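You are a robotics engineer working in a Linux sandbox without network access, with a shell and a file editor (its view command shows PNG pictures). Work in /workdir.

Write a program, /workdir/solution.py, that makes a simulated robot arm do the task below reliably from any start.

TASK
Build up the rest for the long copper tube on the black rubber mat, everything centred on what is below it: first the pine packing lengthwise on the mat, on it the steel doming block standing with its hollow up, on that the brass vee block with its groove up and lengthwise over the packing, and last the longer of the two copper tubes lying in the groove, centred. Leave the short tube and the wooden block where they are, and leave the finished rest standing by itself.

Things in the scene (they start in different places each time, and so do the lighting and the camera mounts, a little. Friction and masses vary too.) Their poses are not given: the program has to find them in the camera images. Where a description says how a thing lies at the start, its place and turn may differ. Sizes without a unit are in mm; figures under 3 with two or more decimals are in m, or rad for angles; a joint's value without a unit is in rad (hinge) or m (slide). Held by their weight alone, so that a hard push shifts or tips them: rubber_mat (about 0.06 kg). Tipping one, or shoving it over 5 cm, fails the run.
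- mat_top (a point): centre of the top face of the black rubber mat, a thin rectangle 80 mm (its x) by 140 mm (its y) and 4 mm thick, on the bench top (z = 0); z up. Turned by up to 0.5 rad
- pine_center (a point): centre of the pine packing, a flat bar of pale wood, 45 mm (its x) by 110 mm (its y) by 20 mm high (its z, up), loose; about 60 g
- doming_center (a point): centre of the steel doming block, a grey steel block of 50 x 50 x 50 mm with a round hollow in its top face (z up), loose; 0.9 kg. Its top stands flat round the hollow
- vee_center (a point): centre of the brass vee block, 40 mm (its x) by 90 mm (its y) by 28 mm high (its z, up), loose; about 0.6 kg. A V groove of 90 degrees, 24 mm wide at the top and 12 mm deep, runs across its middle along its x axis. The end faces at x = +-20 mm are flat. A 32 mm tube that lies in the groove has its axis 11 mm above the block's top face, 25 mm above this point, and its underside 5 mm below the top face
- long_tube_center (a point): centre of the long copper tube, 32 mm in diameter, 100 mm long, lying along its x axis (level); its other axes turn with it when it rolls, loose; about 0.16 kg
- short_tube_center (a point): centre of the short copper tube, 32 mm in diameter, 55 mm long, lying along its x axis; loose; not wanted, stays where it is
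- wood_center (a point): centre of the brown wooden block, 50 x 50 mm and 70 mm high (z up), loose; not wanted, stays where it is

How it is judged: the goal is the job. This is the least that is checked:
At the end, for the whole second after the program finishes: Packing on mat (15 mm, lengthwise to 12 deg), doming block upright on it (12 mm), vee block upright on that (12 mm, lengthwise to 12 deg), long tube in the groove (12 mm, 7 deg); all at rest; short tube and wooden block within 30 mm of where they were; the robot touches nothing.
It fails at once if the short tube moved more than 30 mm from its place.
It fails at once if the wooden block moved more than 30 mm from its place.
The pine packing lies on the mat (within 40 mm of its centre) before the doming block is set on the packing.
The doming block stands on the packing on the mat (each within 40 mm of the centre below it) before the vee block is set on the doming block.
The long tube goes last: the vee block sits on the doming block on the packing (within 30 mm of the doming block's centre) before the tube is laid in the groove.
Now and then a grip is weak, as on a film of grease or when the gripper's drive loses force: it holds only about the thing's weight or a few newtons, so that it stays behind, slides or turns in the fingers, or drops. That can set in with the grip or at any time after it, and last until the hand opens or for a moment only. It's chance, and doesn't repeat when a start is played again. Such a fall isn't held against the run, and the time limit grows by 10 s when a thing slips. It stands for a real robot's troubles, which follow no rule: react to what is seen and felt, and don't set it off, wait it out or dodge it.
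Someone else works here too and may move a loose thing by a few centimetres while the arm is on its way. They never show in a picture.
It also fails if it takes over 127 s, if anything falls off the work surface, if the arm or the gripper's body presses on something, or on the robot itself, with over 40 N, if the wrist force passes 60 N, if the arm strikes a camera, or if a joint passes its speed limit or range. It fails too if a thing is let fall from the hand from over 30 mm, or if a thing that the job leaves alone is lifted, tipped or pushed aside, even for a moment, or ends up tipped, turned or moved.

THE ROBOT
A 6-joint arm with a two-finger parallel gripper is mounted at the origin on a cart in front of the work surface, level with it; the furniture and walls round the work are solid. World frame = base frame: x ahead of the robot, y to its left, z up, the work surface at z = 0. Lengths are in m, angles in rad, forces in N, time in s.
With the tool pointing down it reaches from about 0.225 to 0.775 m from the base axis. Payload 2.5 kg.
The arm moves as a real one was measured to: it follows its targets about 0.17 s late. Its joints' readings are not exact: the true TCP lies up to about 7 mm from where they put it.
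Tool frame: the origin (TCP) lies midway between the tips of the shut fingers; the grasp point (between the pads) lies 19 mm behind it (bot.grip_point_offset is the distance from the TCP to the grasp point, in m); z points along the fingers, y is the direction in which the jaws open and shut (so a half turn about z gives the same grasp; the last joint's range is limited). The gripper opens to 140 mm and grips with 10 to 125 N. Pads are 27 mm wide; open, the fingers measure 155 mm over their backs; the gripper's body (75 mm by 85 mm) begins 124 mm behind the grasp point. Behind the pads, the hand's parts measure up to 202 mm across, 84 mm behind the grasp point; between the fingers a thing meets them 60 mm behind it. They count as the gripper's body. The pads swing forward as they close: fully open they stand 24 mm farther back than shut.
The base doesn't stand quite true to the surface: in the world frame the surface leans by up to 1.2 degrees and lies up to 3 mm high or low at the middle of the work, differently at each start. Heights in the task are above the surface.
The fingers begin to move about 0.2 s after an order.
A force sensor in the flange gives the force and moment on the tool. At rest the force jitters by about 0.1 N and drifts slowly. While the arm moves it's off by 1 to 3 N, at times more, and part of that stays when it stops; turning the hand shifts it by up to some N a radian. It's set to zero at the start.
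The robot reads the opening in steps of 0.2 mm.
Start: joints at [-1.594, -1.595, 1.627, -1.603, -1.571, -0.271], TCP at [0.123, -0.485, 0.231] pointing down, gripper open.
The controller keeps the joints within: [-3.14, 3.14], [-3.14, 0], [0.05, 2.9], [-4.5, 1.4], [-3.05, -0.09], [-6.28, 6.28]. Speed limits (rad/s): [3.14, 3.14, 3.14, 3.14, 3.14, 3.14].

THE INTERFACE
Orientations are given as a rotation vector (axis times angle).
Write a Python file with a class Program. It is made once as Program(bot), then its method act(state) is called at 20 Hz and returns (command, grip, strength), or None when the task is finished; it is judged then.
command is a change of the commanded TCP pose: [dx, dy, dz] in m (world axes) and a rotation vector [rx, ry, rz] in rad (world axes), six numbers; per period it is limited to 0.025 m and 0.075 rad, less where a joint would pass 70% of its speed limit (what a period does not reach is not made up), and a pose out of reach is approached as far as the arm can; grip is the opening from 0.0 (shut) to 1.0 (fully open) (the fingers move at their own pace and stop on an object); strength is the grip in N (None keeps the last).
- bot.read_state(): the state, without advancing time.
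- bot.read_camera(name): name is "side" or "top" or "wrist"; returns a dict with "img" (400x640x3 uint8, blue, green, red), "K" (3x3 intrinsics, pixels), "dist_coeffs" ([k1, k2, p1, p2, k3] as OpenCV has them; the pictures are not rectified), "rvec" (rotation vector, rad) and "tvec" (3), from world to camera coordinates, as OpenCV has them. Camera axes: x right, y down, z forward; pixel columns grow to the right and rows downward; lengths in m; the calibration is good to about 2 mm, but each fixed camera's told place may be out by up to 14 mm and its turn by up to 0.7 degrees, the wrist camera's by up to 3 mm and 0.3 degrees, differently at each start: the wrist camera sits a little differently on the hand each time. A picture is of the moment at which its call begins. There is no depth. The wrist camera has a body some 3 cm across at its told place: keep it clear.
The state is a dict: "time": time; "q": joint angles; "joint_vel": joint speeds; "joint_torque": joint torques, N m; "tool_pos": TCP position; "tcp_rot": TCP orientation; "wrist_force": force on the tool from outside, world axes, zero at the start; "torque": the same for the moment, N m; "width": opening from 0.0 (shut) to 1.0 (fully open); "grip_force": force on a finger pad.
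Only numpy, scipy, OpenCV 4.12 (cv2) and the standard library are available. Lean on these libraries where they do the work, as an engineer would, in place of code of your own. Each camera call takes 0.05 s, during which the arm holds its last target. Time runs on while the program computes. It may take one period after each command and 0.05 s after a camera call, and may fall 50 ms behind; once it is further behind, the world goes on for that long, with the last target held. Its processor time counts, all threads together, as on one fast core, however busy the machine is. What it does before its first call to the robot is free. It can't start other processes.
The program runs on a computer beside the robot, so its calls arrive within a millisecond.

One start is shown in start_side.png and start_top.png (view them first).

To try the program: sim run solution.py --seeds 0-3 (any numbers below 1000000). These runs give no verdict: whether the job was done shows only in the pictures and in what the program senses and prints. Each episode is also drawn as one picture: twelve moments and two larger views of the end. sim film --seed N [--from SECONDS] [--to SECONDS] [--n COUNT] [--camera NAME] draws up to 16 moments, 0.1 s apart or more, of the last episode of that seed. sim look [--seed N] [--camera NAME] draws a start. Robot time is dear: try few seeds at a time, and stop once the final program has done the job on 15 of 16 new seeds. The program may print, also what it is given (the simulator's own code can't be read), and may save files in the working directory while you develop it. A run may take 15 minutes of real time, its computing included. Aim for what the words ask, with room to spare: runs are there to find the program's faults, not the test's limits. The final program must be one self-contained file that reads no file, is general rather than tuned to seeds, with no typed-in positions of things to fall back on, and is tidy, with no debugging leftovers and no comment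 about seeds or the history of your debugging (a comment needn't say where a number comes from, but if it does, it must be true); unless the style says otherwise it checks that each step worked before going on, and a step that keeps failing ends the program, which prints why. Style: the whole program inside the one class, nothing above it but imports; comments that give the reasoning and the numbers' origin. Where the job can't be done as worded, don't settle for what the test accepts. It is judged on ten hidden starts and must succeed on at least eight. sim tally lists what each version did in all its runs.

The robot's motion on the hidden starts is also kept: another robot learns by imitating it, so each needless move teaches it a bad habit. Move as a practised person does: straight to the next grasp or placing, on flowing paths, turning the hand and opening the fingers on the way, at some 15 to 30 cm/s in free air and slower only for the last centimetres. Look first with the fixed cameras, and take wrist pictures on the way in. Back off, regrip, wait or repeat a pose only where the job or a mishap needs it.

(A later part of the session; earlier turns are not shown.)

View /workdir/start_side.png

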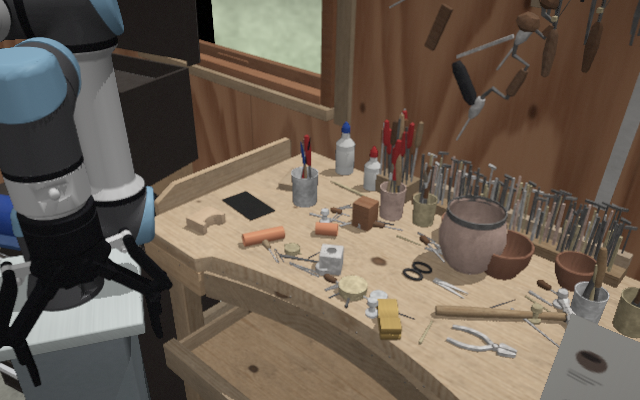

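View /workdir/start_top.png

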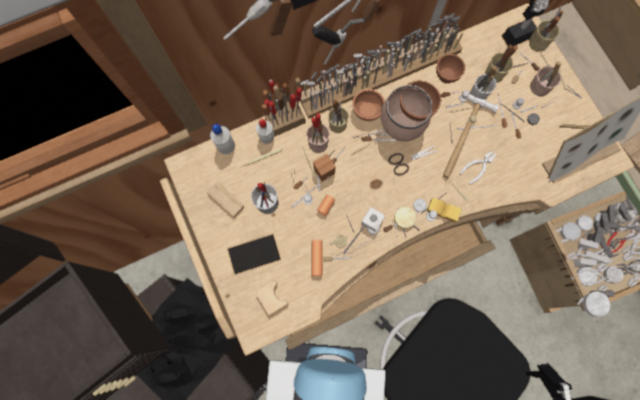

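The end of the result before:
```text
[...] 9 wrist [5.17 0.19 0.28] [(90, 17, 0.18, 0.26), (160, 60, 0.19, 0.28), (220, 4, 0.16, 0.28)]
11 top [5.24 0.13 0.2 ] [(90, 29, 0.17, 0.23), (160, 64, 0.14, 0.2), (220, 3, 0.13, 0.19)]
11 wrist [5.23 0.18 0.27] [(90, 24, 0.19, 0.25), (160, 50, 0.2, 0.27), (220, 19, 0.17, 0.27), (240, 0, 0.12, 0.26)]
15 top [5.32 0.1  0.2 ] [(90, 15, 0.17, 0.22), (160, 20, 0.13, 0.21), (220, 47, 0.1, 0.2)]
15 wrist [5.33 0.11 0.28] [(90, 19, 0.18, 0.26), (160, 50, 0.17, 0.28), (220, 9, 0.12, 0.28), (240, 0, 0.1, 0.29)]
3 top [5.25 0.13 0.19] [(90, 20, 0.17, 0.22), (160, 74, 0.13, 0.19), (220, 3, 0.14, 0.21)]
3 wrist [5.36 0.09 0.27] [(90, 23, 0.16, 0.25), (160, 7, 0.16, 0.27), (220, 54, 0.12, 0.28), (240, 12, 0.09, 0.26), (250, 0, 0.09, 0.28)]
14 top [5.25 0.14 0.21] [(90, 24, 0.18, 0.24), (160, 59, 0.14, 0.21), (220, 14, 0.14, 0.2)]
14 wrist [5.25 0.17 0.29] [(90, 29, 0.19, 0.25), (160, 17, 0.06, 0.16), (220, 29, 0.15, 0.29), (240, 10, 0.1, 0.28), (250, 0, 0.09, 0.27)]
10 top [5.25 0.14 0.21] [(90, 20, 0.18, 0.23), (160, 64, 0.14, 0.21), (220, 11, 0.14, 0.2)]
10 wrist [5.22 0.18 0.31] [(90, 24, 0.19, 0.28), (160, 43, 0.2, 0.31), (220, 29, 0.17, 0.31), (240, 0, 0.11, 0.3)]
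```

```bash
cd /workdir; python3 - <<'E'
import sys; sys.path.insert(0,'dev')
from ed import rep
rep('''        return np.log(pixels.astype(np.float32) + 8) @ mix.T
''','''        # The cameras compress values over 200; undoing that keeps sunlit wood as red as shaded wood.
        value = pixels.astype(np.float32)
        return np.log(value + 0.015 * np.maximum(value - 200, 0) ** 2 + 8) @ mix.T
''')
rep("ramp(abs(red), 0.13, 0.08) * ramp(abs(yellow), 0.16, 0.1)","ramp(abs(red), 0.15, 0.1) * ramp(abs(yellow), 0.18, 0.12)")
rep('''        best = self.fit(view, name, thing.pose, self.SPREAD) if thing.sightings else None
        if not best or best.matched < 0.85:
''','''        best = self.fit(view, name, thing.pose, self.SPREAD)
        if not best or best.matched < 0.85 or not thing.sightings:
''')
rep('''            if other and other.in_sight > enough and other.matched > max(0.75, best.matched if best else 0):
                best = other
''','''            if other and other.in_sight > enough and other.matched > 0.75 and (
                    not best or other.matched * other.strength > best.matched * best.strength):
                best = other
''')
E
cat > dev/ttop.py <<'E'
import sys; sys.argv+=['']*4
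exec(open('dev/tmap.py').read().split("if __name__=='__main__':\n  ims")[0])
for s in eval(sys.argv[1]):
    d=pickle.load(open(f'data/s{s}.pkl','rb')); p=Program(Bot()); p.bot.st=d['state']; p.bot.c=d; v=p.picture('top'); o=''
    for n in p.SIZE:
        sc,q=p.search_bench(v,n); p.hide(v,n,q); s2,q2=p.search_bench(v,n); o+=f' {n[:5]} {sc:.2f}/{s2:.2f} ({q[0]:.2f},{q[1]:.2f})'
        if n=='packing': o+=f'[{q2[0]:.2f},{q2[1]:.2f}]'
    print(s,o)
E
OMP_NUM_THREADS=1 python3 dev/ttop.py "range(16)"; sim film --seed 13 --from 25.5 --to 26.3 --n 6 --camera wrist
```

View /workdir/pics/part_2_13.png

```text
0  mat 0.90/0.50 (0.44,0.15) packi 0.68/0.48 (0.55,-0.03)[0.78,0.28] domin 0.92/0.81 (0.55,-0.19) vee b 0.90/0.50 (0.60,0.40) long  0.91/0.54 (0.68,-0.14) short 0.97/0.76 (0.62,0.07) woode 0.80/0.55 (0.74,0.03)
1  mat 0.89/0.50 (0.38,0.24) packi 0.71/0.64 (0.67,0.03)[0.49,-0.12] domin 0.95/0.82 (0.43,-0.06) vee b 0.89/0.50 (0.65,-0.25) long  0.92/0.59 (0.55,0.35) short 0.98/0.72 (0.55,0.04) woode 0.76/0.63 (0.78,-0.02)
2  mat 0.91/0.50 (0.46,0.23) packi 0.76/0.46 (0.65,0.01)[0.79,0.14] domin 0.95/0.81 (0.51,0.06) vee b 0.87/0.50 (0.59,-0.09) long  0.90/0.56 (0.56,0.39) short 0.93/0.58 (0.70,0.14) woode 0.61/0.50 (0.73,0.04)
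3  mat 0.89/0.50 (0.47,0.15) packi 0.71/0.46 (0.57,0.34)[0.57,-0.29] domin 0.95/0.82 (0.45,-0.04) vee b 0.87/0.50 (0.66,0.03) long  0.90/0.63 (0.56,-0.09) short 0.97/0.76 (0.55,0.02) woode 0.80/0.59 (0.76,-0.04)
4  mat 0.90/0.50 (0.45,0.15) packi 0.65/0.45 (0.59,-0.20)[0.76,0.29] domin 0.90/0.84 (0.65,0.01) vee b 0.88/0.50 (0.51,-0.04) long  0.84/0.56 (0.48,0.32) short 0.94/0.74 (0.57,0.06) woode 0.79/0.64 (0.66,0.12)
5  mat 0.89/0.50 (0.48,0.25) packi 0.66/0.50 (0.61,-0.21)[0.49,-0.13] domin 0.95/0.82 (0.43,-0.07) vee b 0.91/0.50 (0.61,0.33) long  0.83/0.57 (0.63,-0.03) short 0.98/0.76 (0.55,0.05) woode 0.80/0.72 (0.76,-0.02)
6  mat 0.89/0.50 (0.45,0.14) packi 0.68/0.47 (0.53,-0.06)[0.79,0.16] domin 0.94/0.82 (0.58,0.33) vee b 0.82/0.50 (0.64,-0.22) long  0.77/0.50 (0.70,0.06) short 0.86/0.66 (0.58,0.04) woode 0.78/0.56 (0.80,-0.03)
7  mat 0.91/0.50 (0.43,0.26) packi 0.64/0.51 (0.59,0.37)[0.53,-0.34] domin 0.93/0.82 (0.55,-0.15) vee b 0.87/0.50 (0.45,0.08) long  0.90/0.56 (0.60,-0.34) short 0.97/0.76 (0.60,0.03) woode 0.81/0.71 (0.74,-0.02)
8  mat 0.90/0.50 (0.47,0.27) packi 0.78/0.51 (0.65,-0.28)[0.77,0.28] domin 0.94/0.84 (0.55,0.36) vee b 0.89/0.50 (0.57,-0.06) long  0.88/0.57 (0.43,0.05) short 0.97/0.77 (0.58,0.05) woode 0.82/0.71 (0.71,-0.03)
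9  mat 0.90/0.50 (0.41,0.23) packi 0.65/0.50 (0.62,-0.07)[0.78,0.30] domin 0.91/0.82 (0.69,0.06) vee b 0.88/0.50 (0.62,0.36) long  0.87/0.56 (0.51,0.04) short 0.93/0.56 (0.59,0.09) woode 0.61/0.50 (0.77,0.00)
10  mat 0.88/0.50 (0.45,0.13) packi 0.72/0.47 (0.58,-0.21)[0.49,-0.12] domin 0.95/0.81 (0.43,-0.06) vee b 0.91/0.50 (0.56,0.38) long  0.90/0.50 (0.61,-0.09) short 0.94/0.60 (0.52,0.01) woode 0.63/0.50 (0.69,0.02)
11  mat 0.89/0.50 (0.41,0.24) packi 0.63/0.54 (0.62,-0.08)[0.68,0.21] domin 0.95/0.81 (0.42,0.04) vee b 0.88/0.50 (0.59,0.37) long  0.90/0.55 (0.66,-0.22) short 0.96/0.75 (0.54,0.03) woode 0.82/0.64 (0.72,0.01)
12  mat 0.88/0.50 (0.46,0.28) packi 0.75/0.42 (0.61,0.38)[0.77,-0.07] domin 0.95/0.84 (0.53,0.14) vee b 0.88/0.50 (0.65,-0.09) long  0.90/0.54 (0.66,-0.18) short 0.96/0.72 (0.61,0.01) woode 0.76/0.54 (0.73,0.01)
13  mat 0.89/0.50 (0.46,0.17) packi 0.72/0.43 (0.70,-0.01)[0.81,0.17] domin 0.94/0.81 (0.59,0.34) vee b 0.88/0.50 (0.63,-0.11) long  0.91/0.54 (0.44,-0.01) short 0.98/0.50 (0.56,0.07) woode 0.57/0.50 (0.81,-0.04)
14  mat 0.90/0.50 (0.46,0.21) packi 0.73/0.51 (0.57,0.41)[0.34,0.11] domin 0.91/0.81 (0.63,-0.29) vee b 0.90/0.50 (0.56,-0.01) long  0.89/0.52 (0.49,0.02) short 0.96/0.79 (0.59,0.08) woode 0.75/0.57 (0.75,0.04)
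15  mat 0.87/0.50 (0.49,0.27) packi 0.70/0.52 (0.47,0.07)[0.76,0.30] domin 0.84/0.82 (0.62,-0.25) vee b 0.87/0.50 (0.64,0.33) long  0.87/0.52 (0.60,-0.10) short 0.96/0.64 (0.59,0.05) woode 0.63/0.51 (0.71,0.07)
picture: /workdir/pics/part_2_13.png
```

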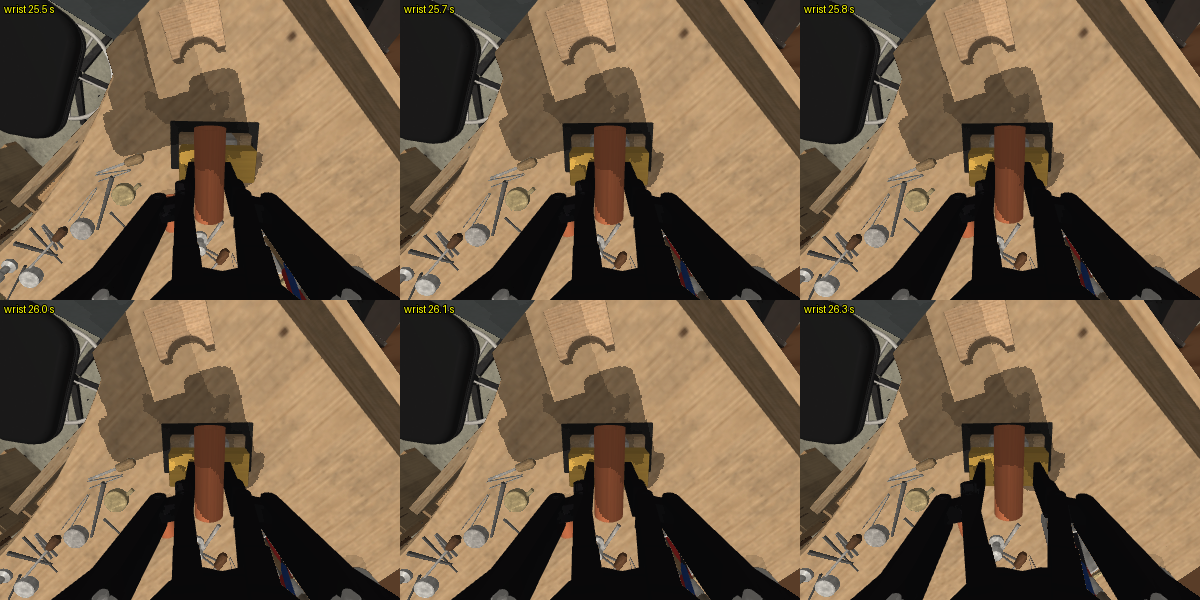

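```bash
cd /workdir; python3 - <<'E'
import sys; sys.path.insert(0,'dev')
from ed import rep
rep('''        if name == "packing":
            return ramp(abs(red), 0.15, 0.1) * ramp(abs(yellow), 0.18, 0.12) * ramp(light, -1.3, -1.0)
        if name == "doming block":
            return ramp(yellow, -0.07, -0.13) * ramp(light, -1.6, -1.3)
''','''        # From above things are mostly lit; close up they may lie deep in the hand's shadow.
        lit = ramp(light, -0.6, -0.3) if view.camera == "top" else ramp(light, -1.6, -1.3)
        if name == "packing":
            wood = ramp(abs(red), 0.15, 0.1) * ramp(abs(yellow), 0.18, 0.12) * ramp(light, -1.3, -1.0)
            return wood * (0.85 + 0.15 * lit)
        if name == "doming block":
            return ramp(yellow, -0.07, -0.13) * (0.3 + 0.7 * lit) * ramp(light, -1.6, -1.3)
''')
rep("return ramp(red, 0.08, 0.17) *","return ramp(red, 0.1, 0.18) *")
rep('''            # What is hidden counts as half a match.
            inside = mean(like + (1 - seen) / 2, length - 0.004, width - 0.004)
''','''            # What the hand hides counts as half a match.
            inside = mean(like + (1 - seen) / 2 * (view.camera == "wrist"), length - 0.004, width - 0.004)
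''')
rep('''            score, pose = self.search_bench(self.picture("top"), name)
''','''            # The wrist camera has ruled out the old place, and the other things are known.
            view = self.picture("top")
            for other in set(self.things) - {"mat"}:
                self.hide(view, other, self.things[other].pose - [*self.map_shift, 0, 0])
            score, pose = self.search_bench(view, name)
''')
rep('MIN_SCORE = {"packing": 0.3}','MIN_SCORE = 0.4')
rep('score > self.MIN_SCORE.get(name, 0.5)','score > self.MIN_SCORE')
rep('score < 1.5 * self.MIN_SCORE.get(name, 0.5)','score < 1.4 * self.MIN_SCORE')
rep("# The least search score that counts as a find; true finds score well above.","# The least search score that counts as a find from above; true finds score 0.6 and more.")
E
rm -f data/cap_*; for s in $(seq 16 47); do sim run dev/cap.py --seeds $s >/dev/null; mv data/cap_* data/s$s.pkl; done; OMP_NUM_THREADS=1 python3 dev/ttop.py "range(48)" | sed 's/([^)]*)//g'; OMP_NUM_THREADS=1 python3 dev/tmap.py "range(16,31)" > /tmp/o; cut -c1-330 /tmp/o
```

View /workdir/pics/c.png

```text
0  mat 0.90/0.42  packi 0.68/0.48 [0.78,0.28] domin 0.92/0.67  vee b 0.90/0.00  long  0.91/0.53  short 0.97/0.72  woode 0.75/0.44 
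1  mat 0.89/0.42  packi 0.71/0.64 [0.49,-0.12] domin 0.95/0.70  vee b 0.89/0.00  long  0.92/0.53  short 0.98/0.71  woode 0.76/0.53 
2  mat 0.91/0.41  packi 0.76/0.46 [0.79,0.14] domin 0.95/0.64  vee b 0.87/0.00  long  0.90/0.53  short 0.94/0.47  woode 0.49/0.28 
3  mat 0.89/0.42  packi 0.71/0.46 [0.57,-0.29] domin 0.95/0.71  vee b 0.87/0.00  long  0.90/0.52  short 0.97/0.74  woode 0.76/0.56 
4  mat 0.90/0.42  packi 0.65/0.45 [0.76,0.29] domin 0.90/0.73  vee b 0.88/0.00  long  0.80/0.52  short 0.90/0.69  woode 0.72/0.57 
5  mat 0.89/0.41  packi 0.66/0.50 [0.49,-0.13] domin 0.95/0.72  vee b 0.91/0.00  long  0.78/0.57  short 0.97/0.75  woode 0.80/0.71 
6  mat 0.89/0.41  packi 0.68/0.46 [0.79,0.16] domin 0.94/0.73  vee b 0.82/0.00  long  0.69/0.43  short 0.80/0.64  woode 0.74/0.45 
7  mat 0.91/0.42  packi 0.64/0.51 [0.53,-0.34] domin 0.93/0.73  vee b 0.87/0.00  long  0.90/0.55  short 0.97/0.77  woode 0.83/0.66 
8  mat 0.90/0.41  packi 0.77/0.51 [0.77,0.28] domin 0.95/0.74  vee b 0.89/0.00  long  0.85/0.57  short 0.97/0.77  woode 0.80/0.69 
9  mat 0.90/0.41  packi 0.65/0.50 [0.78,0.30] domin 0.93/0.73  vee b 0.88/0.00  long  0.79/0.45  short 0.87/0.47  woode 0.51/0.40 
10  mat 0.88/0.42  packi 0.72/0.47 [0.49,-0.12] domin 0.95/0.69  vee b 0.91/0.00  long  0.89/0.46  short 0.92/0.49  woode 0.50/0.26 
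11  mat 0.89/0.41  packi 0.63/0.54 [0.68,0.21] domin 0.95/0.70  vee b 0.88/0.00  long  0.89/0.54  short 0.97/0.73  woode 0.81/0.54 
12  mat 0.88/0.41  packi 0.74/0.42 [0.77,-0.07] domin 0.96/0.72  vee b 0.88/0.00  long  0.90/0.53  short 0.96/0.65  woode 0.68/0.43 
13  mat 0.89/0.41  packi 0.72/0.43 [0.81,0.17] domin 0.94/0.71  vee b 0.88/0.00  long  0.91/0.54  short 0.98/0.37  woode 0.46/0.32 
14  mat 0.90/0.41  packi 0.73/0.43 [0.34,0.11] domin 0.92/0.68  vee b 0.90/0.00  long  0.89/0.52  short 0.96/0.75  woode 0.71/0.46 
15  mat 0.87/0.42  packi 0.70/0.52 [0.76,0.30] domin 0.84/0.70  vee b 0.87/0.00  long  0.83/0.49  short 0.93/0.52  woode 0.51/0.38 
16  mat 0.90/0.41  packi 0.50/0.43 [0.32,0.10] domin 0.94/0.72  vee b 0.89/0.00  long  0.88/0.51  short 0.96/0.55  woode 0.53/0.42 
17  mat 0.90/0.41  packi 0.68/0.48 [0.78,0.17] domin 0.94/0.72  vee b 0.88/0.00  long  0.89/0.51  short 0.97/0.73  woode 0.75/0.40 
18  mat 0.89/0.41  packi 0.73/0.41 [0.76,-0.09] domin 0.96/0.69  vee b 0.91/0.00  long  0.87/0.54  short 0.98/0.78  woode 0.82/0.58 
19  mat 0.87/0.42  packi 0.66/0.40 [0.80,0.18] domin 0.92/0.70  vee b 0.88/0.00  long  0.89/0.50  short 0.97/0.66  woode 0.71/0.37 
20  mat 0.91/0.41  packi 0.64/0.45 [0.76,0.30] domin 0.91/0.62  vee b 0.89/0.00  long  0.91/0.54  short 0.97/0.78  woode 0.81/0.56 
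21  mat 0.89/0.41  packi 0.50/0.48 [0.62,-0.25] domin 0.94/0.65  vee b 0.89/0.00  long  0.89/0.54  short 0.97/0.48  woode 0.49/0.19 
22  mat 0.91/0.41  packi 0.59/0.51 [0.76,0.29] domin 0.92/0.74  vee b 0.70/0.00  long  0.91/0.51  short 0.97/0.58  woode 0.63/0.44 
23  mat 0.91/0.41  packi 0.70/0.55 [0.27,0.25] domin 0.93/0.68  vee b 0.92/0.00  long  0.89/0.55  short 0.92/0.75  woode 0.78/0.60 
24  mat 0.92/0.42  packi 0.67/0.52 [0.76,0.31] domin 0.95/0.72  vee b 0.85/0.00  long  0.86/0.55  short 0.87/0.75  woode 0.79/0.71 
25  mat 0.89/0.41  packi 0.60/0.51 [0.50,-0.15] domin 0.95/0.71  vee b 0.75/0.00  long  0.87/0.48  short 0.91/0.32  woode 0.31/0.24 
26  mat 0.87/0.41  packi 0.62/0.44 [0.76,0.29] domin 0.96/0.68  vee b 0.89/0.00  long  0.89/0.52  short 0.96/0.67  woode 0.67/0.50 
27  mat 0.90/0.41  packi 0.65/0.54 [0.77,0.30] domin 0.94/0.67  vee b 0.88/0.00  long  0.89/0.54  short 0.97/0.76  woode 0.79/0.61 
28  mat 0.90/0.41  packi 0.63/0.52 [0.76,0.32] domin 0.96/0.73  vee b 0.88/0.00  long  0.89/0.53  short 0.96/0.63  woode 0.66/0.47 
29  mat 0.89/0.41  packi 0.67/0.47 [0.81,-0.01] domin 0.95/0.72  vee b 0.88/0.00  long  0.91/0.52  short 0.96/0.76  woode 0.85/0.54 
30  mat 0.88/0.41  packi 0.67/0.44 [0.68,0.46] domin 0.89/0.61  vee b 0.90/0.00  long  0.89/0.52  short 0.97/0.77  woode 0.79/0.51 
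31  mat 0.91/0.55  packi 0.68/0.53 [0.79,0.30] domin 0.93/0.67  vee b 0.89/0.00  long  0.84/0.46  short 0.87/0.41  woode 0.38/0.31 
32  mat 0.90/0.42  packi 0.67/0.58 [0.55,-0.32] domin 0.95/0.72  vee b 0.89/0.00  long  0.85/0.53  short 0.94/0.76  woode 0.88/0.72 
33  mat 0.91/0.41  packi 0.61/0.53 [0.80,-0.22] domin 0.89/0.67  vee b 0.89/0.00  long  0.90/0.51  short 0.98/0.68  woode 0.70/0.46 
34  mat 0.85/0.41  packi 0.65/0.51 [0.76,0.28] domin 0.95/0.71  vee b 0.85/0.00  long  0.82/0.42  short 0.83/0.30  woode 0.28/0.16 
35  mat 0.87/0.41  packi 0.61/0.47 [0.77,0.28] domin 0.95/0.66  vee b 0.88/0.00  long  0.90/0.51  short 0.95/0.43  woode 0.42/0.13 
36  mat 0.89/0.41  packi 0.63/0.48 [0.76,-0.07] domin 0.91/0.72  vee b 0.90/0.00  long  0.83/0.48  short 0.93/0.48  woode 0.48/0.46 
37  mat 0.89/0.41  packi 0.64/0.47 [0.78,0.29] domin 0.96/0.71  vee b 0.88/0.00  long  0.87/0.51  short 0.97/0.74  woode 0.78/0.54 
38  mat 0.90/0.41  packi 0.75/0.63 [0.52,-0.34] domin 0.96/0.69  vee b 0.90/0.00  long  0.90/0.48  short 0.94/0.62  woode 0.65/0.37 
39  mat 0.89/0.41  packi 0.71/0.51 [0.29,0.10] domin 0.87/0.68  vee b 0.88/0.00  long  0.89/0.49  short 0.94/0.47  woode 0.48/0.48 
40  mat 0.87/0.41  packi 0.65/0.50 [0.75,-0.10] domin 0.90/0.70  vee b 0.87/0.00  long  0.90/0.50  short 0.97/0.51  woode 0.50/0.39 
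41  mat 0.88/0.41  packi 0.73/0.53 [0.76,-0.07] domin 0.94/0.73  vee b 0.60/0.00  long  0.92/0.50  short 0.94/0.54  woode 0.57/0.40 
42  mat 0.88/0.41  packi 0.75/0.53 [0.80,0.16] domin 0.96/0.71  vee b 0.88/0.00  long  0.90/0.52  short 0.95/0.53  woode 0.52/0.33 
43  mat 0.90/0.41  packi 0.63/0.44 [0.27,0.08] domin 0.89/0.76  vee b 0.90/0.00  long  0.89/0.49  short 0.95/0.55  woode 0.55/0.40 
44  mat 0.89/0.41  packi 0.59/0.51 [0.56,-0.36] domin 0.95/0.69  vee b 0.91/0.00  long  0.90/0.54  short 0.96/0.71  woode 0.85/0.54 
45  mat 0.90/0.41  packi 0.51/0.51 [0.37,0.10] domin 0.96/0.71  vee b 0.87/0.00  long  0.90/0.53  short 0.98/0.75  woode 0.83/0.58 
46  mat 0.90/0.41  packi 0.78/0.45 [0.41,-0.02] domin 0.95/0.70  vee b 0.89/0.00  long  0.86/0.54  short 0.96/0.75  woode 0.82/0.65 
47  mat 0.91/0.41  packi 0.57/0.45 [0.78,0.31] domin 0.95/0.71  vee b 0.91/0.00  long  0.90/0.57  short 0.95/0.73  woode 0.79/0.68 
16  | h0.15 b0.05 dy+1.8 c2.2/0.0 | h0.24 b0.00 dy+0.9 c0.0/0.0 g0.1 | h0.12 b0.00 dy+0.4 c0.0/0.0 | h0.10 b0.00 dy-0.4 c0.0/0.0 g0.0 | h0.12 b0.00 dy-0.3 c0.0/0.0 | h0.11 b0.03 dy+0.3 c0.0/0.0 g0.0 | h0.12 b0.00 dy+0.1 c0.0/0.0 | h0.14 b0.00 dy+1.4 c0.0/0.0 g0.0 3ms
17  | h0.12 b0.00 dy-0.1 c0.0/0.0 | h0.09 b0.00 dy-0.3 c0.0/0.0 g0.0 | h0.12 b0.00 dy+0.4 c0.1/0.0 | h0.10 b0.00 dy-0.4 c0.0/0.0 g0.0 | h0.12 b0.00 dy-0.4 c0.0/0.0 | h0.11 b0.03 dy+0.4 c0.0/0.0 g0.0 | h0.12 b0.00 dy+0.1 c0.0/0.0 | h0.14 b0.00 dy+1.4 c0.0/0.1 g0.0 10ms
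18  | h0.12 b0.00 dy+0.0 c0.0/0.0 | h0.09 b0.00 dy-0.7 c0.0/0.1 g0.0 | h0.12 b0.00 dy-0.1 c0.0/0.0 | h0.10 b0.00 dy+0.1 c0.0/0.0 g0.0 | h0.12 b0.00 dy+0.5 c0.2/0.0 | h0.11 b0.00 dy-0.5 c0.0/0.0 g0.0 | h0.12 b0.03 dy+1.3 c0.0/0.0 | h0.14 b0.03 dy+0.3 c0.0/0.1 g0.0 12ms
19  | h0.12 b0.00 dy+0.8 c0.1/0.0 | h0.09 b0.00 dy-1.4 c0.0/0.1 g0.0 | h0.12 b0.03 dy-0.5 c0.0/0.0 | h0.10 b0.03 dy+0.5 c0.0/0.1 g0.0 | h0.12 b0.08 dy+0.3 c0.0/0.0 | h0.11 b0.08 dy-0.3 c0.0/0.1 g0.1 | h0.12 b0.00 dy-0.5 c0.0/0.0 | h0.14 b0.00 dy-1.0 c0.0/0.1 g0.0 10ms
20  | h0.12 b0.00 dy-1.2 c0.0/0.0 | h0.09 b0.08 dy+0.9 c0.0/0.1 g0.1 | h0.12 b0.00 dy-0.0 c0.1/0.0 | h0.10 b0.03 dy-0.0 c0.0/0.0 g0.0 | h0.12 b0.11 dy+0.0 c0.0/0.0 | h0.11 b0.11 dy-0.0 c0.0/0.1 g0.0 | h0.12 b0.00 dy-0.3 c0.0/0.0 | h0.14 b0.00 dy-1.3 c0.0/0.0 g0.0 3ms
21  | h0.12 b0.05 dy+1.7 c2.2/0.0 | h0.24 b0.00 dy+0.8 c0.0/0.0 g0.0 | h0.12 b0.00 dy+0.7 c0.0/0.0 | h0.10 b0.00 dy-0.7 c0.0/0.0 g0.0 | h0.12 b0.00 dy+0.4 c0.0/0.0 | h0.11 b0.00 dy-0.4 c0.0/0.0 g0.0 | h0.12 b0.03 dy+1.0 c0.0/0.0 | h0.14 b0.03 dy+0.5 c0.0/0.0 g0.0 8ms
22  | h0.12 b0.00 dy+0.3 c0.0/0.0 | h0.09 b0.00 dy-0.4 c0.0/0.0 g0.0 | h0.12 b0.00 dy-0.9 c0.0/0.0 | h0.10 b0.00 dy-0.7 c0.0/0.0 g0.0 | h0.12 b0.00 dy-0.8 c0.0/0.0 | h0.11 b0.03 dy+2.4 c0.0/0.0 g0.0 | h0.12 b0.00 dy-1.0 c0.2/0.0 | h0.14 b0.00 dy-0.5 c0.0/0.0 g0.1 15ms
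23  | h0.12 b0.08 dy-0.5 c0.0/0.0 | h0.09 b0.02 dy-0.1 c0.0/0.0 g0.0 | h0.12 b0.00 dy-0.0 c0.0/0.0 | h0.10 b0.00 dy+0.0 c0.0/0.0 g0.0 | h0.12 b0.00 dy-0.4 c0.0/0.0 | h0.11 b0.00 dy+0.4 c0.0/0.0 g0.0 | h0.12 b0.00 dy-0.9 c0.0/0.0 | h0.14 b0.00 dy-0.7 c0.0/0.0 g0.0 3ms
24  | h0.12 b0.00 dy+0.3 c0.0/0.0 | h0.09 b0.08 dy-0.5 c0.0/0.1 g0.0 | h0.12 b0.03 dy-1.0 c0.0/0.0 | h0.10 b0.00 dy-0.5 c0.0/0.0 g0.0 | h0.12 b0.00 dy+0.1 c0.0/0.0 | h0.11 b0.08 dy+1.4 c0.0/0.0 g0.0 | h0.12 b0.00 dy+0.1 c0.0/0.0 | h0.14 b0.00 dy+1.4 c0.0/0.0 g0.0 1ms
25  | h0.12 b0.00 dy+0.5 c0.0/0.0 | h0.09 b0.00 dy-0.9 c0.0/0.1 g0.0 | h0.12 b0.00 dy-0.3 c0.0/0.0 | h0.10 b0.00 dy+0.3 c0.0/0.0 g0.0 | h0.12 b0.00 dy-0.5 c0.0/0.0 | h0.11 b0.00 dy+0.5 c0.0/0.0 g0.0 | h0.12 b0.00 dy-0.8 c1.4/0.0 | h0.14 b0.00 dy-0.8 c0.0/0.0 g0.1 13ms
26  | h0.12 b0.00 dy+0.8 c0.0/0.0 | h0.09 b0.05 dy-0.8 c0.0/0.0 g0.0 | h0.12 b0.00 dy+0.7 c0.0/0.0 | h0.10 b0.00 dy-0.7 c0.0/0.0 g0.0 | h0.12 b0.03 dy-1.2 c0.0/0.0 | h0.11 b0.00 dy+1.2 c0.0/0.0 g0.0 | h0.12 b0.00 dy-1.3 c0.1/0.0 | h0.14 b0.00 dy-0.3 c0.0/0.1 g0.1 28ms
27  | h0.12 b0.00 dy+0.0 c0.0/0.0 | h0.09 b0.00 dy-0.4 c0.0/0.0 g0.0 | h0.12 b0.00 dy+0.7 c0.2/0.0 | h0.10 b0.00 dy-0.7 c0.0/0.0 g0.0 | h0.12 b0.00 dy-0.3 c0.0/0.0 | h0.11 b0.00 dy+0.3 c0.0/0.0 g0.0 | h0.12 b0.03 dy+1.0 c0.0/0.0 | h0.14 b0.03 dy+0.5 c0.0/0.1 g0.0 11ms
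28  | h0.12 b0.00 dy+0.3 c0.0/0.0 | h0.09 b0.08 dy-0.1 c0.0/0.0 g0.0 | h0.12 b0.00 dy-0.5 c0.0/0.0 | h0.10 b0.00 dy+0.5 c0.0/0.0 g0.0 | h0.12 b0.05 dy+0.1 c0.0/0.0 | h0.11 b0.05 dy-0.1 c0.0/0.1 g0.0 | h0.12 b0.00 dy-1.4 c0.0/0.0 | h0.14 b0.00 dy-0.1 c0.0/0.0 g0.0 3ms
29  | h0.12 b0.00 dy-1.0 c0.0/0.0 | h0.09 b0.00 dy+0.5 c0.0/0.0 g0.0 | h0.12 b0.00 dy+0.4 c0.0/0.0 | h0.10 b0.00 dy-0.4 c0.0/0.0 g0.0 | h0.12 b0.00 dy-0.1 c0.0/0.0 | h0.11 b0.00 dy+0.1 c0.0/0.0 g0.0 | h0.12 b0.00 dy-1.6 c0.0/0.0 | h0.14 b0.00 dy+0.0 c0.0/0.0 g0.0 2ms
30  | h0.12 b0.00 dy-0.5 c0.0/0.0 | h0.09 b0.00 dy+0.4 c0.0/0.0 g0.0 | h0.12 b0.00 dy+0.5 c0.0/0.0 | h0.10 b0.00 dy-0.5 c0.0/0.0 g0.0 | h0.12 b0.00 dy+0.5 c0.0/0.0 | h0.11 b0.03 dy-0.5 c0.0/0.0 g0.0 | h0.12 b0.00 dy+0.7 c0.0/0.0 | h0.14 b0.03 dy+0.9 c0.0/0.0 g0.0 8ms
```

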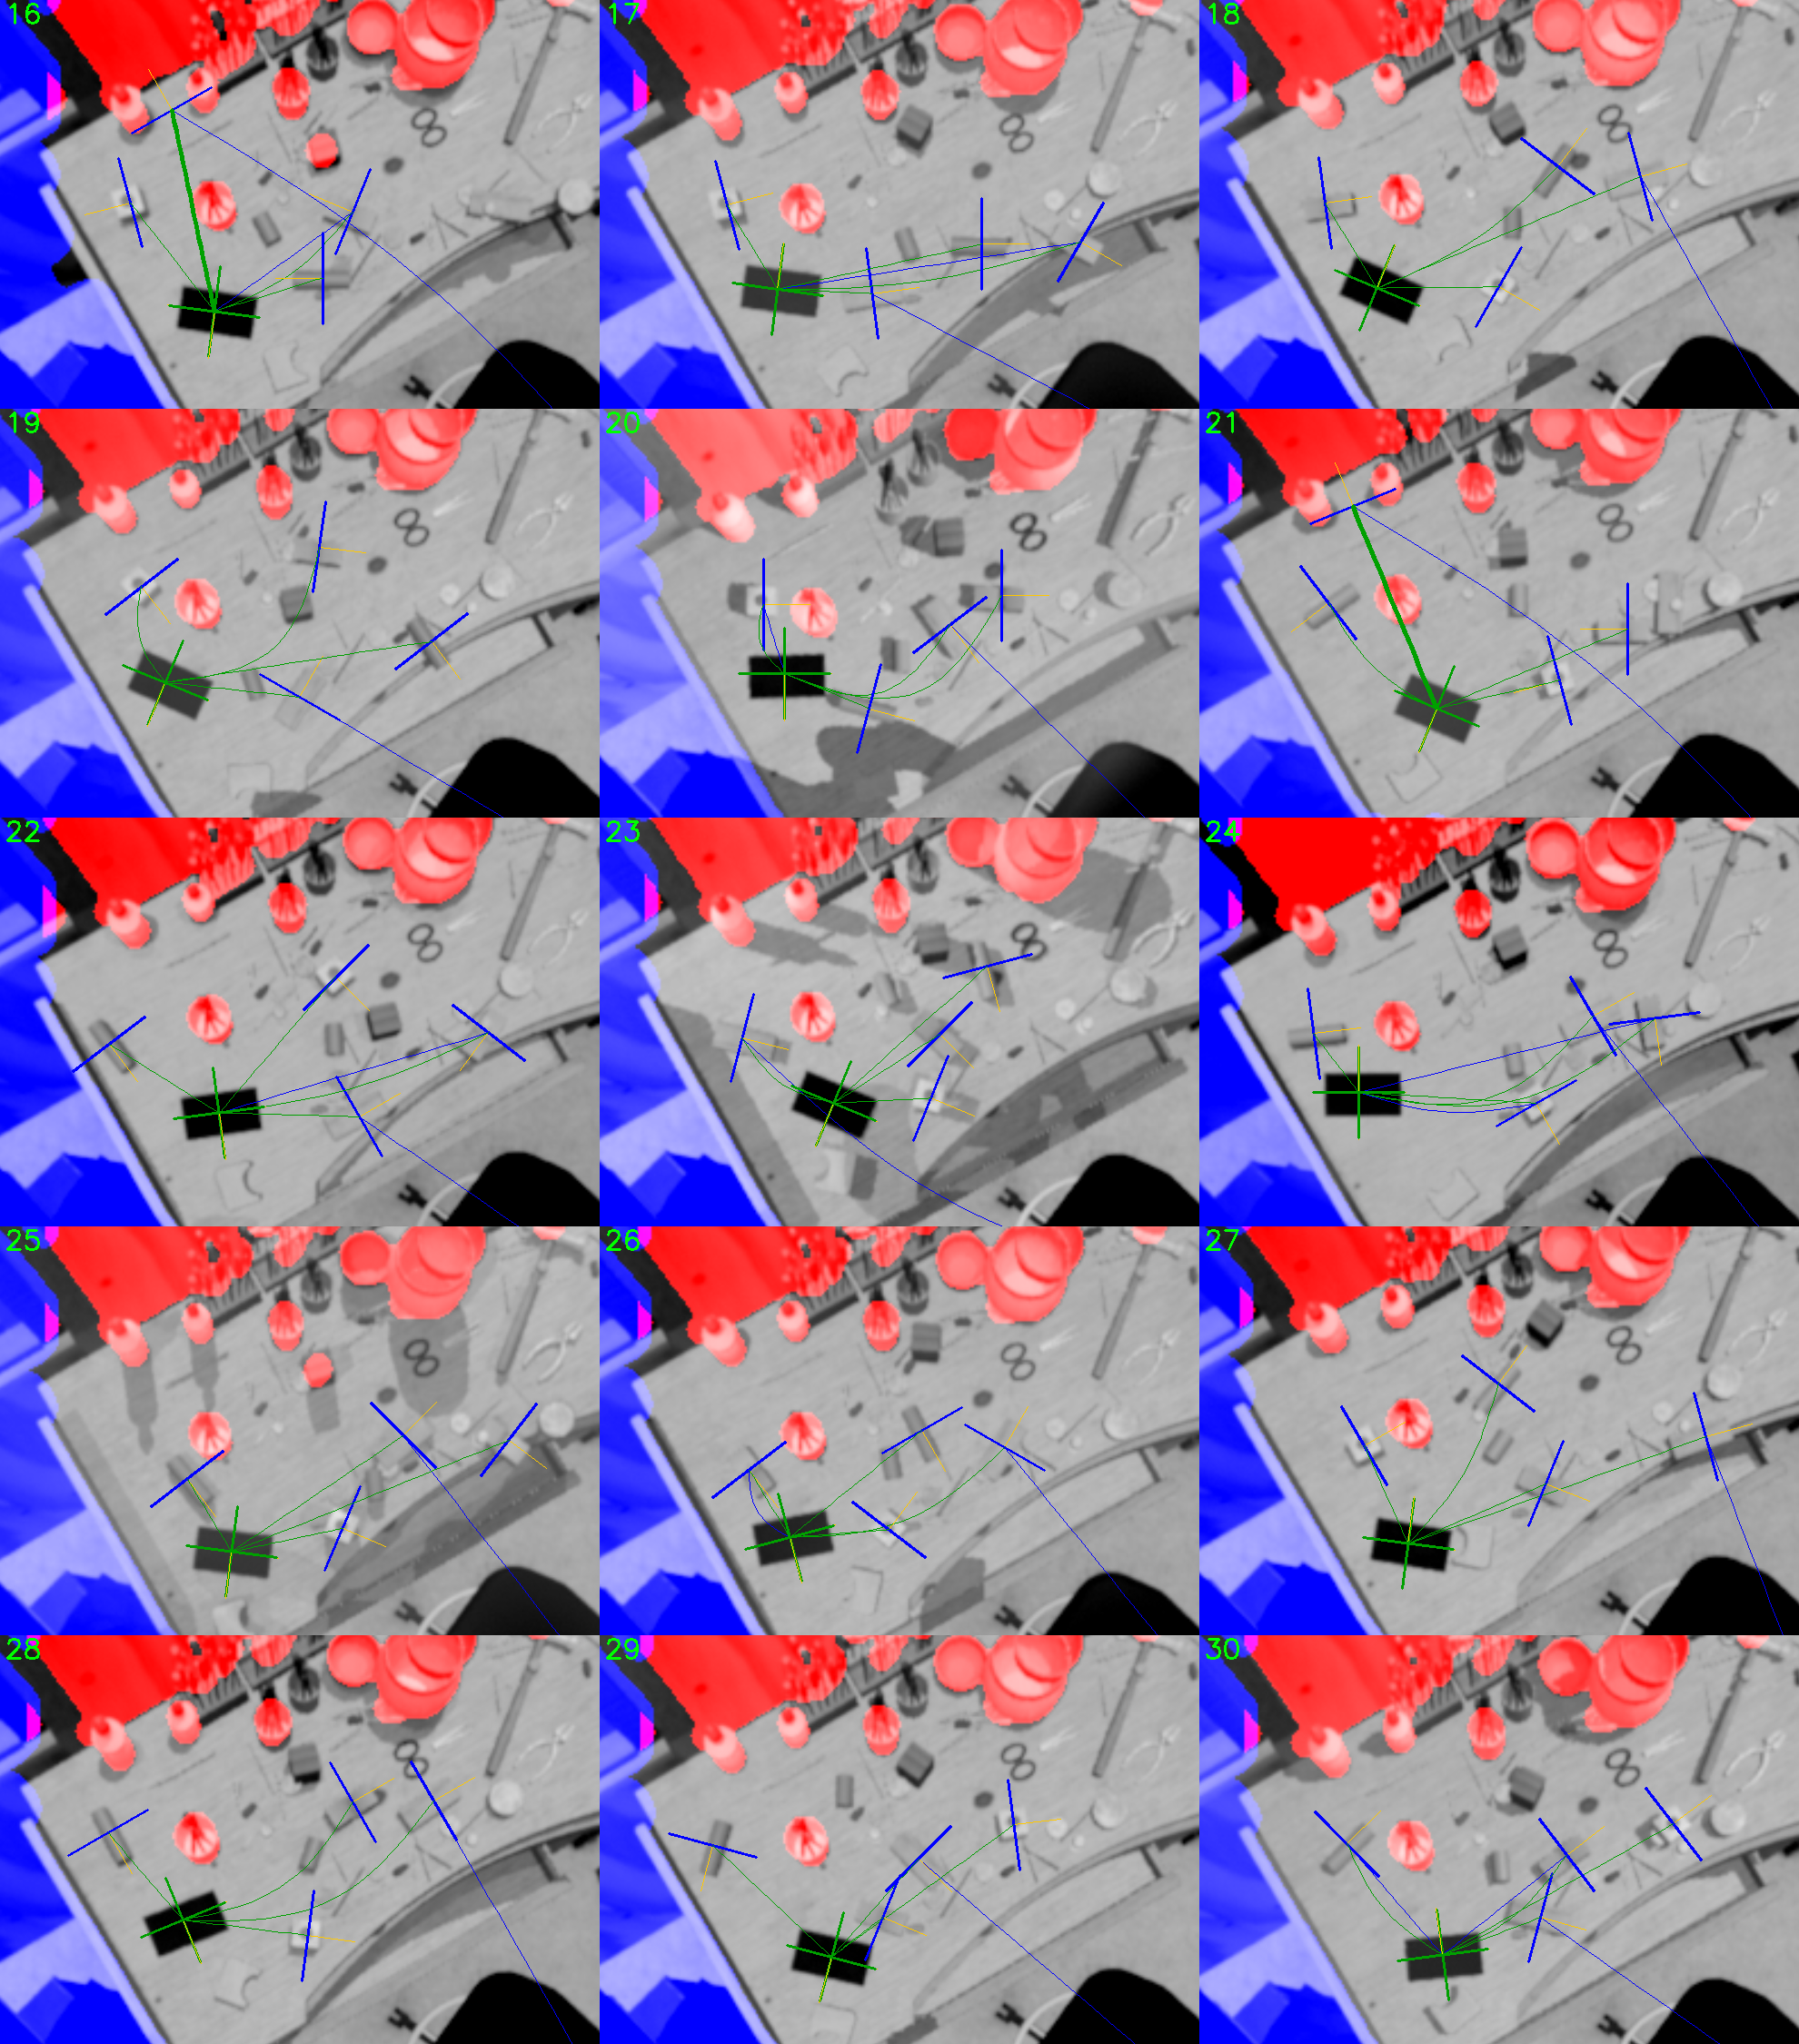

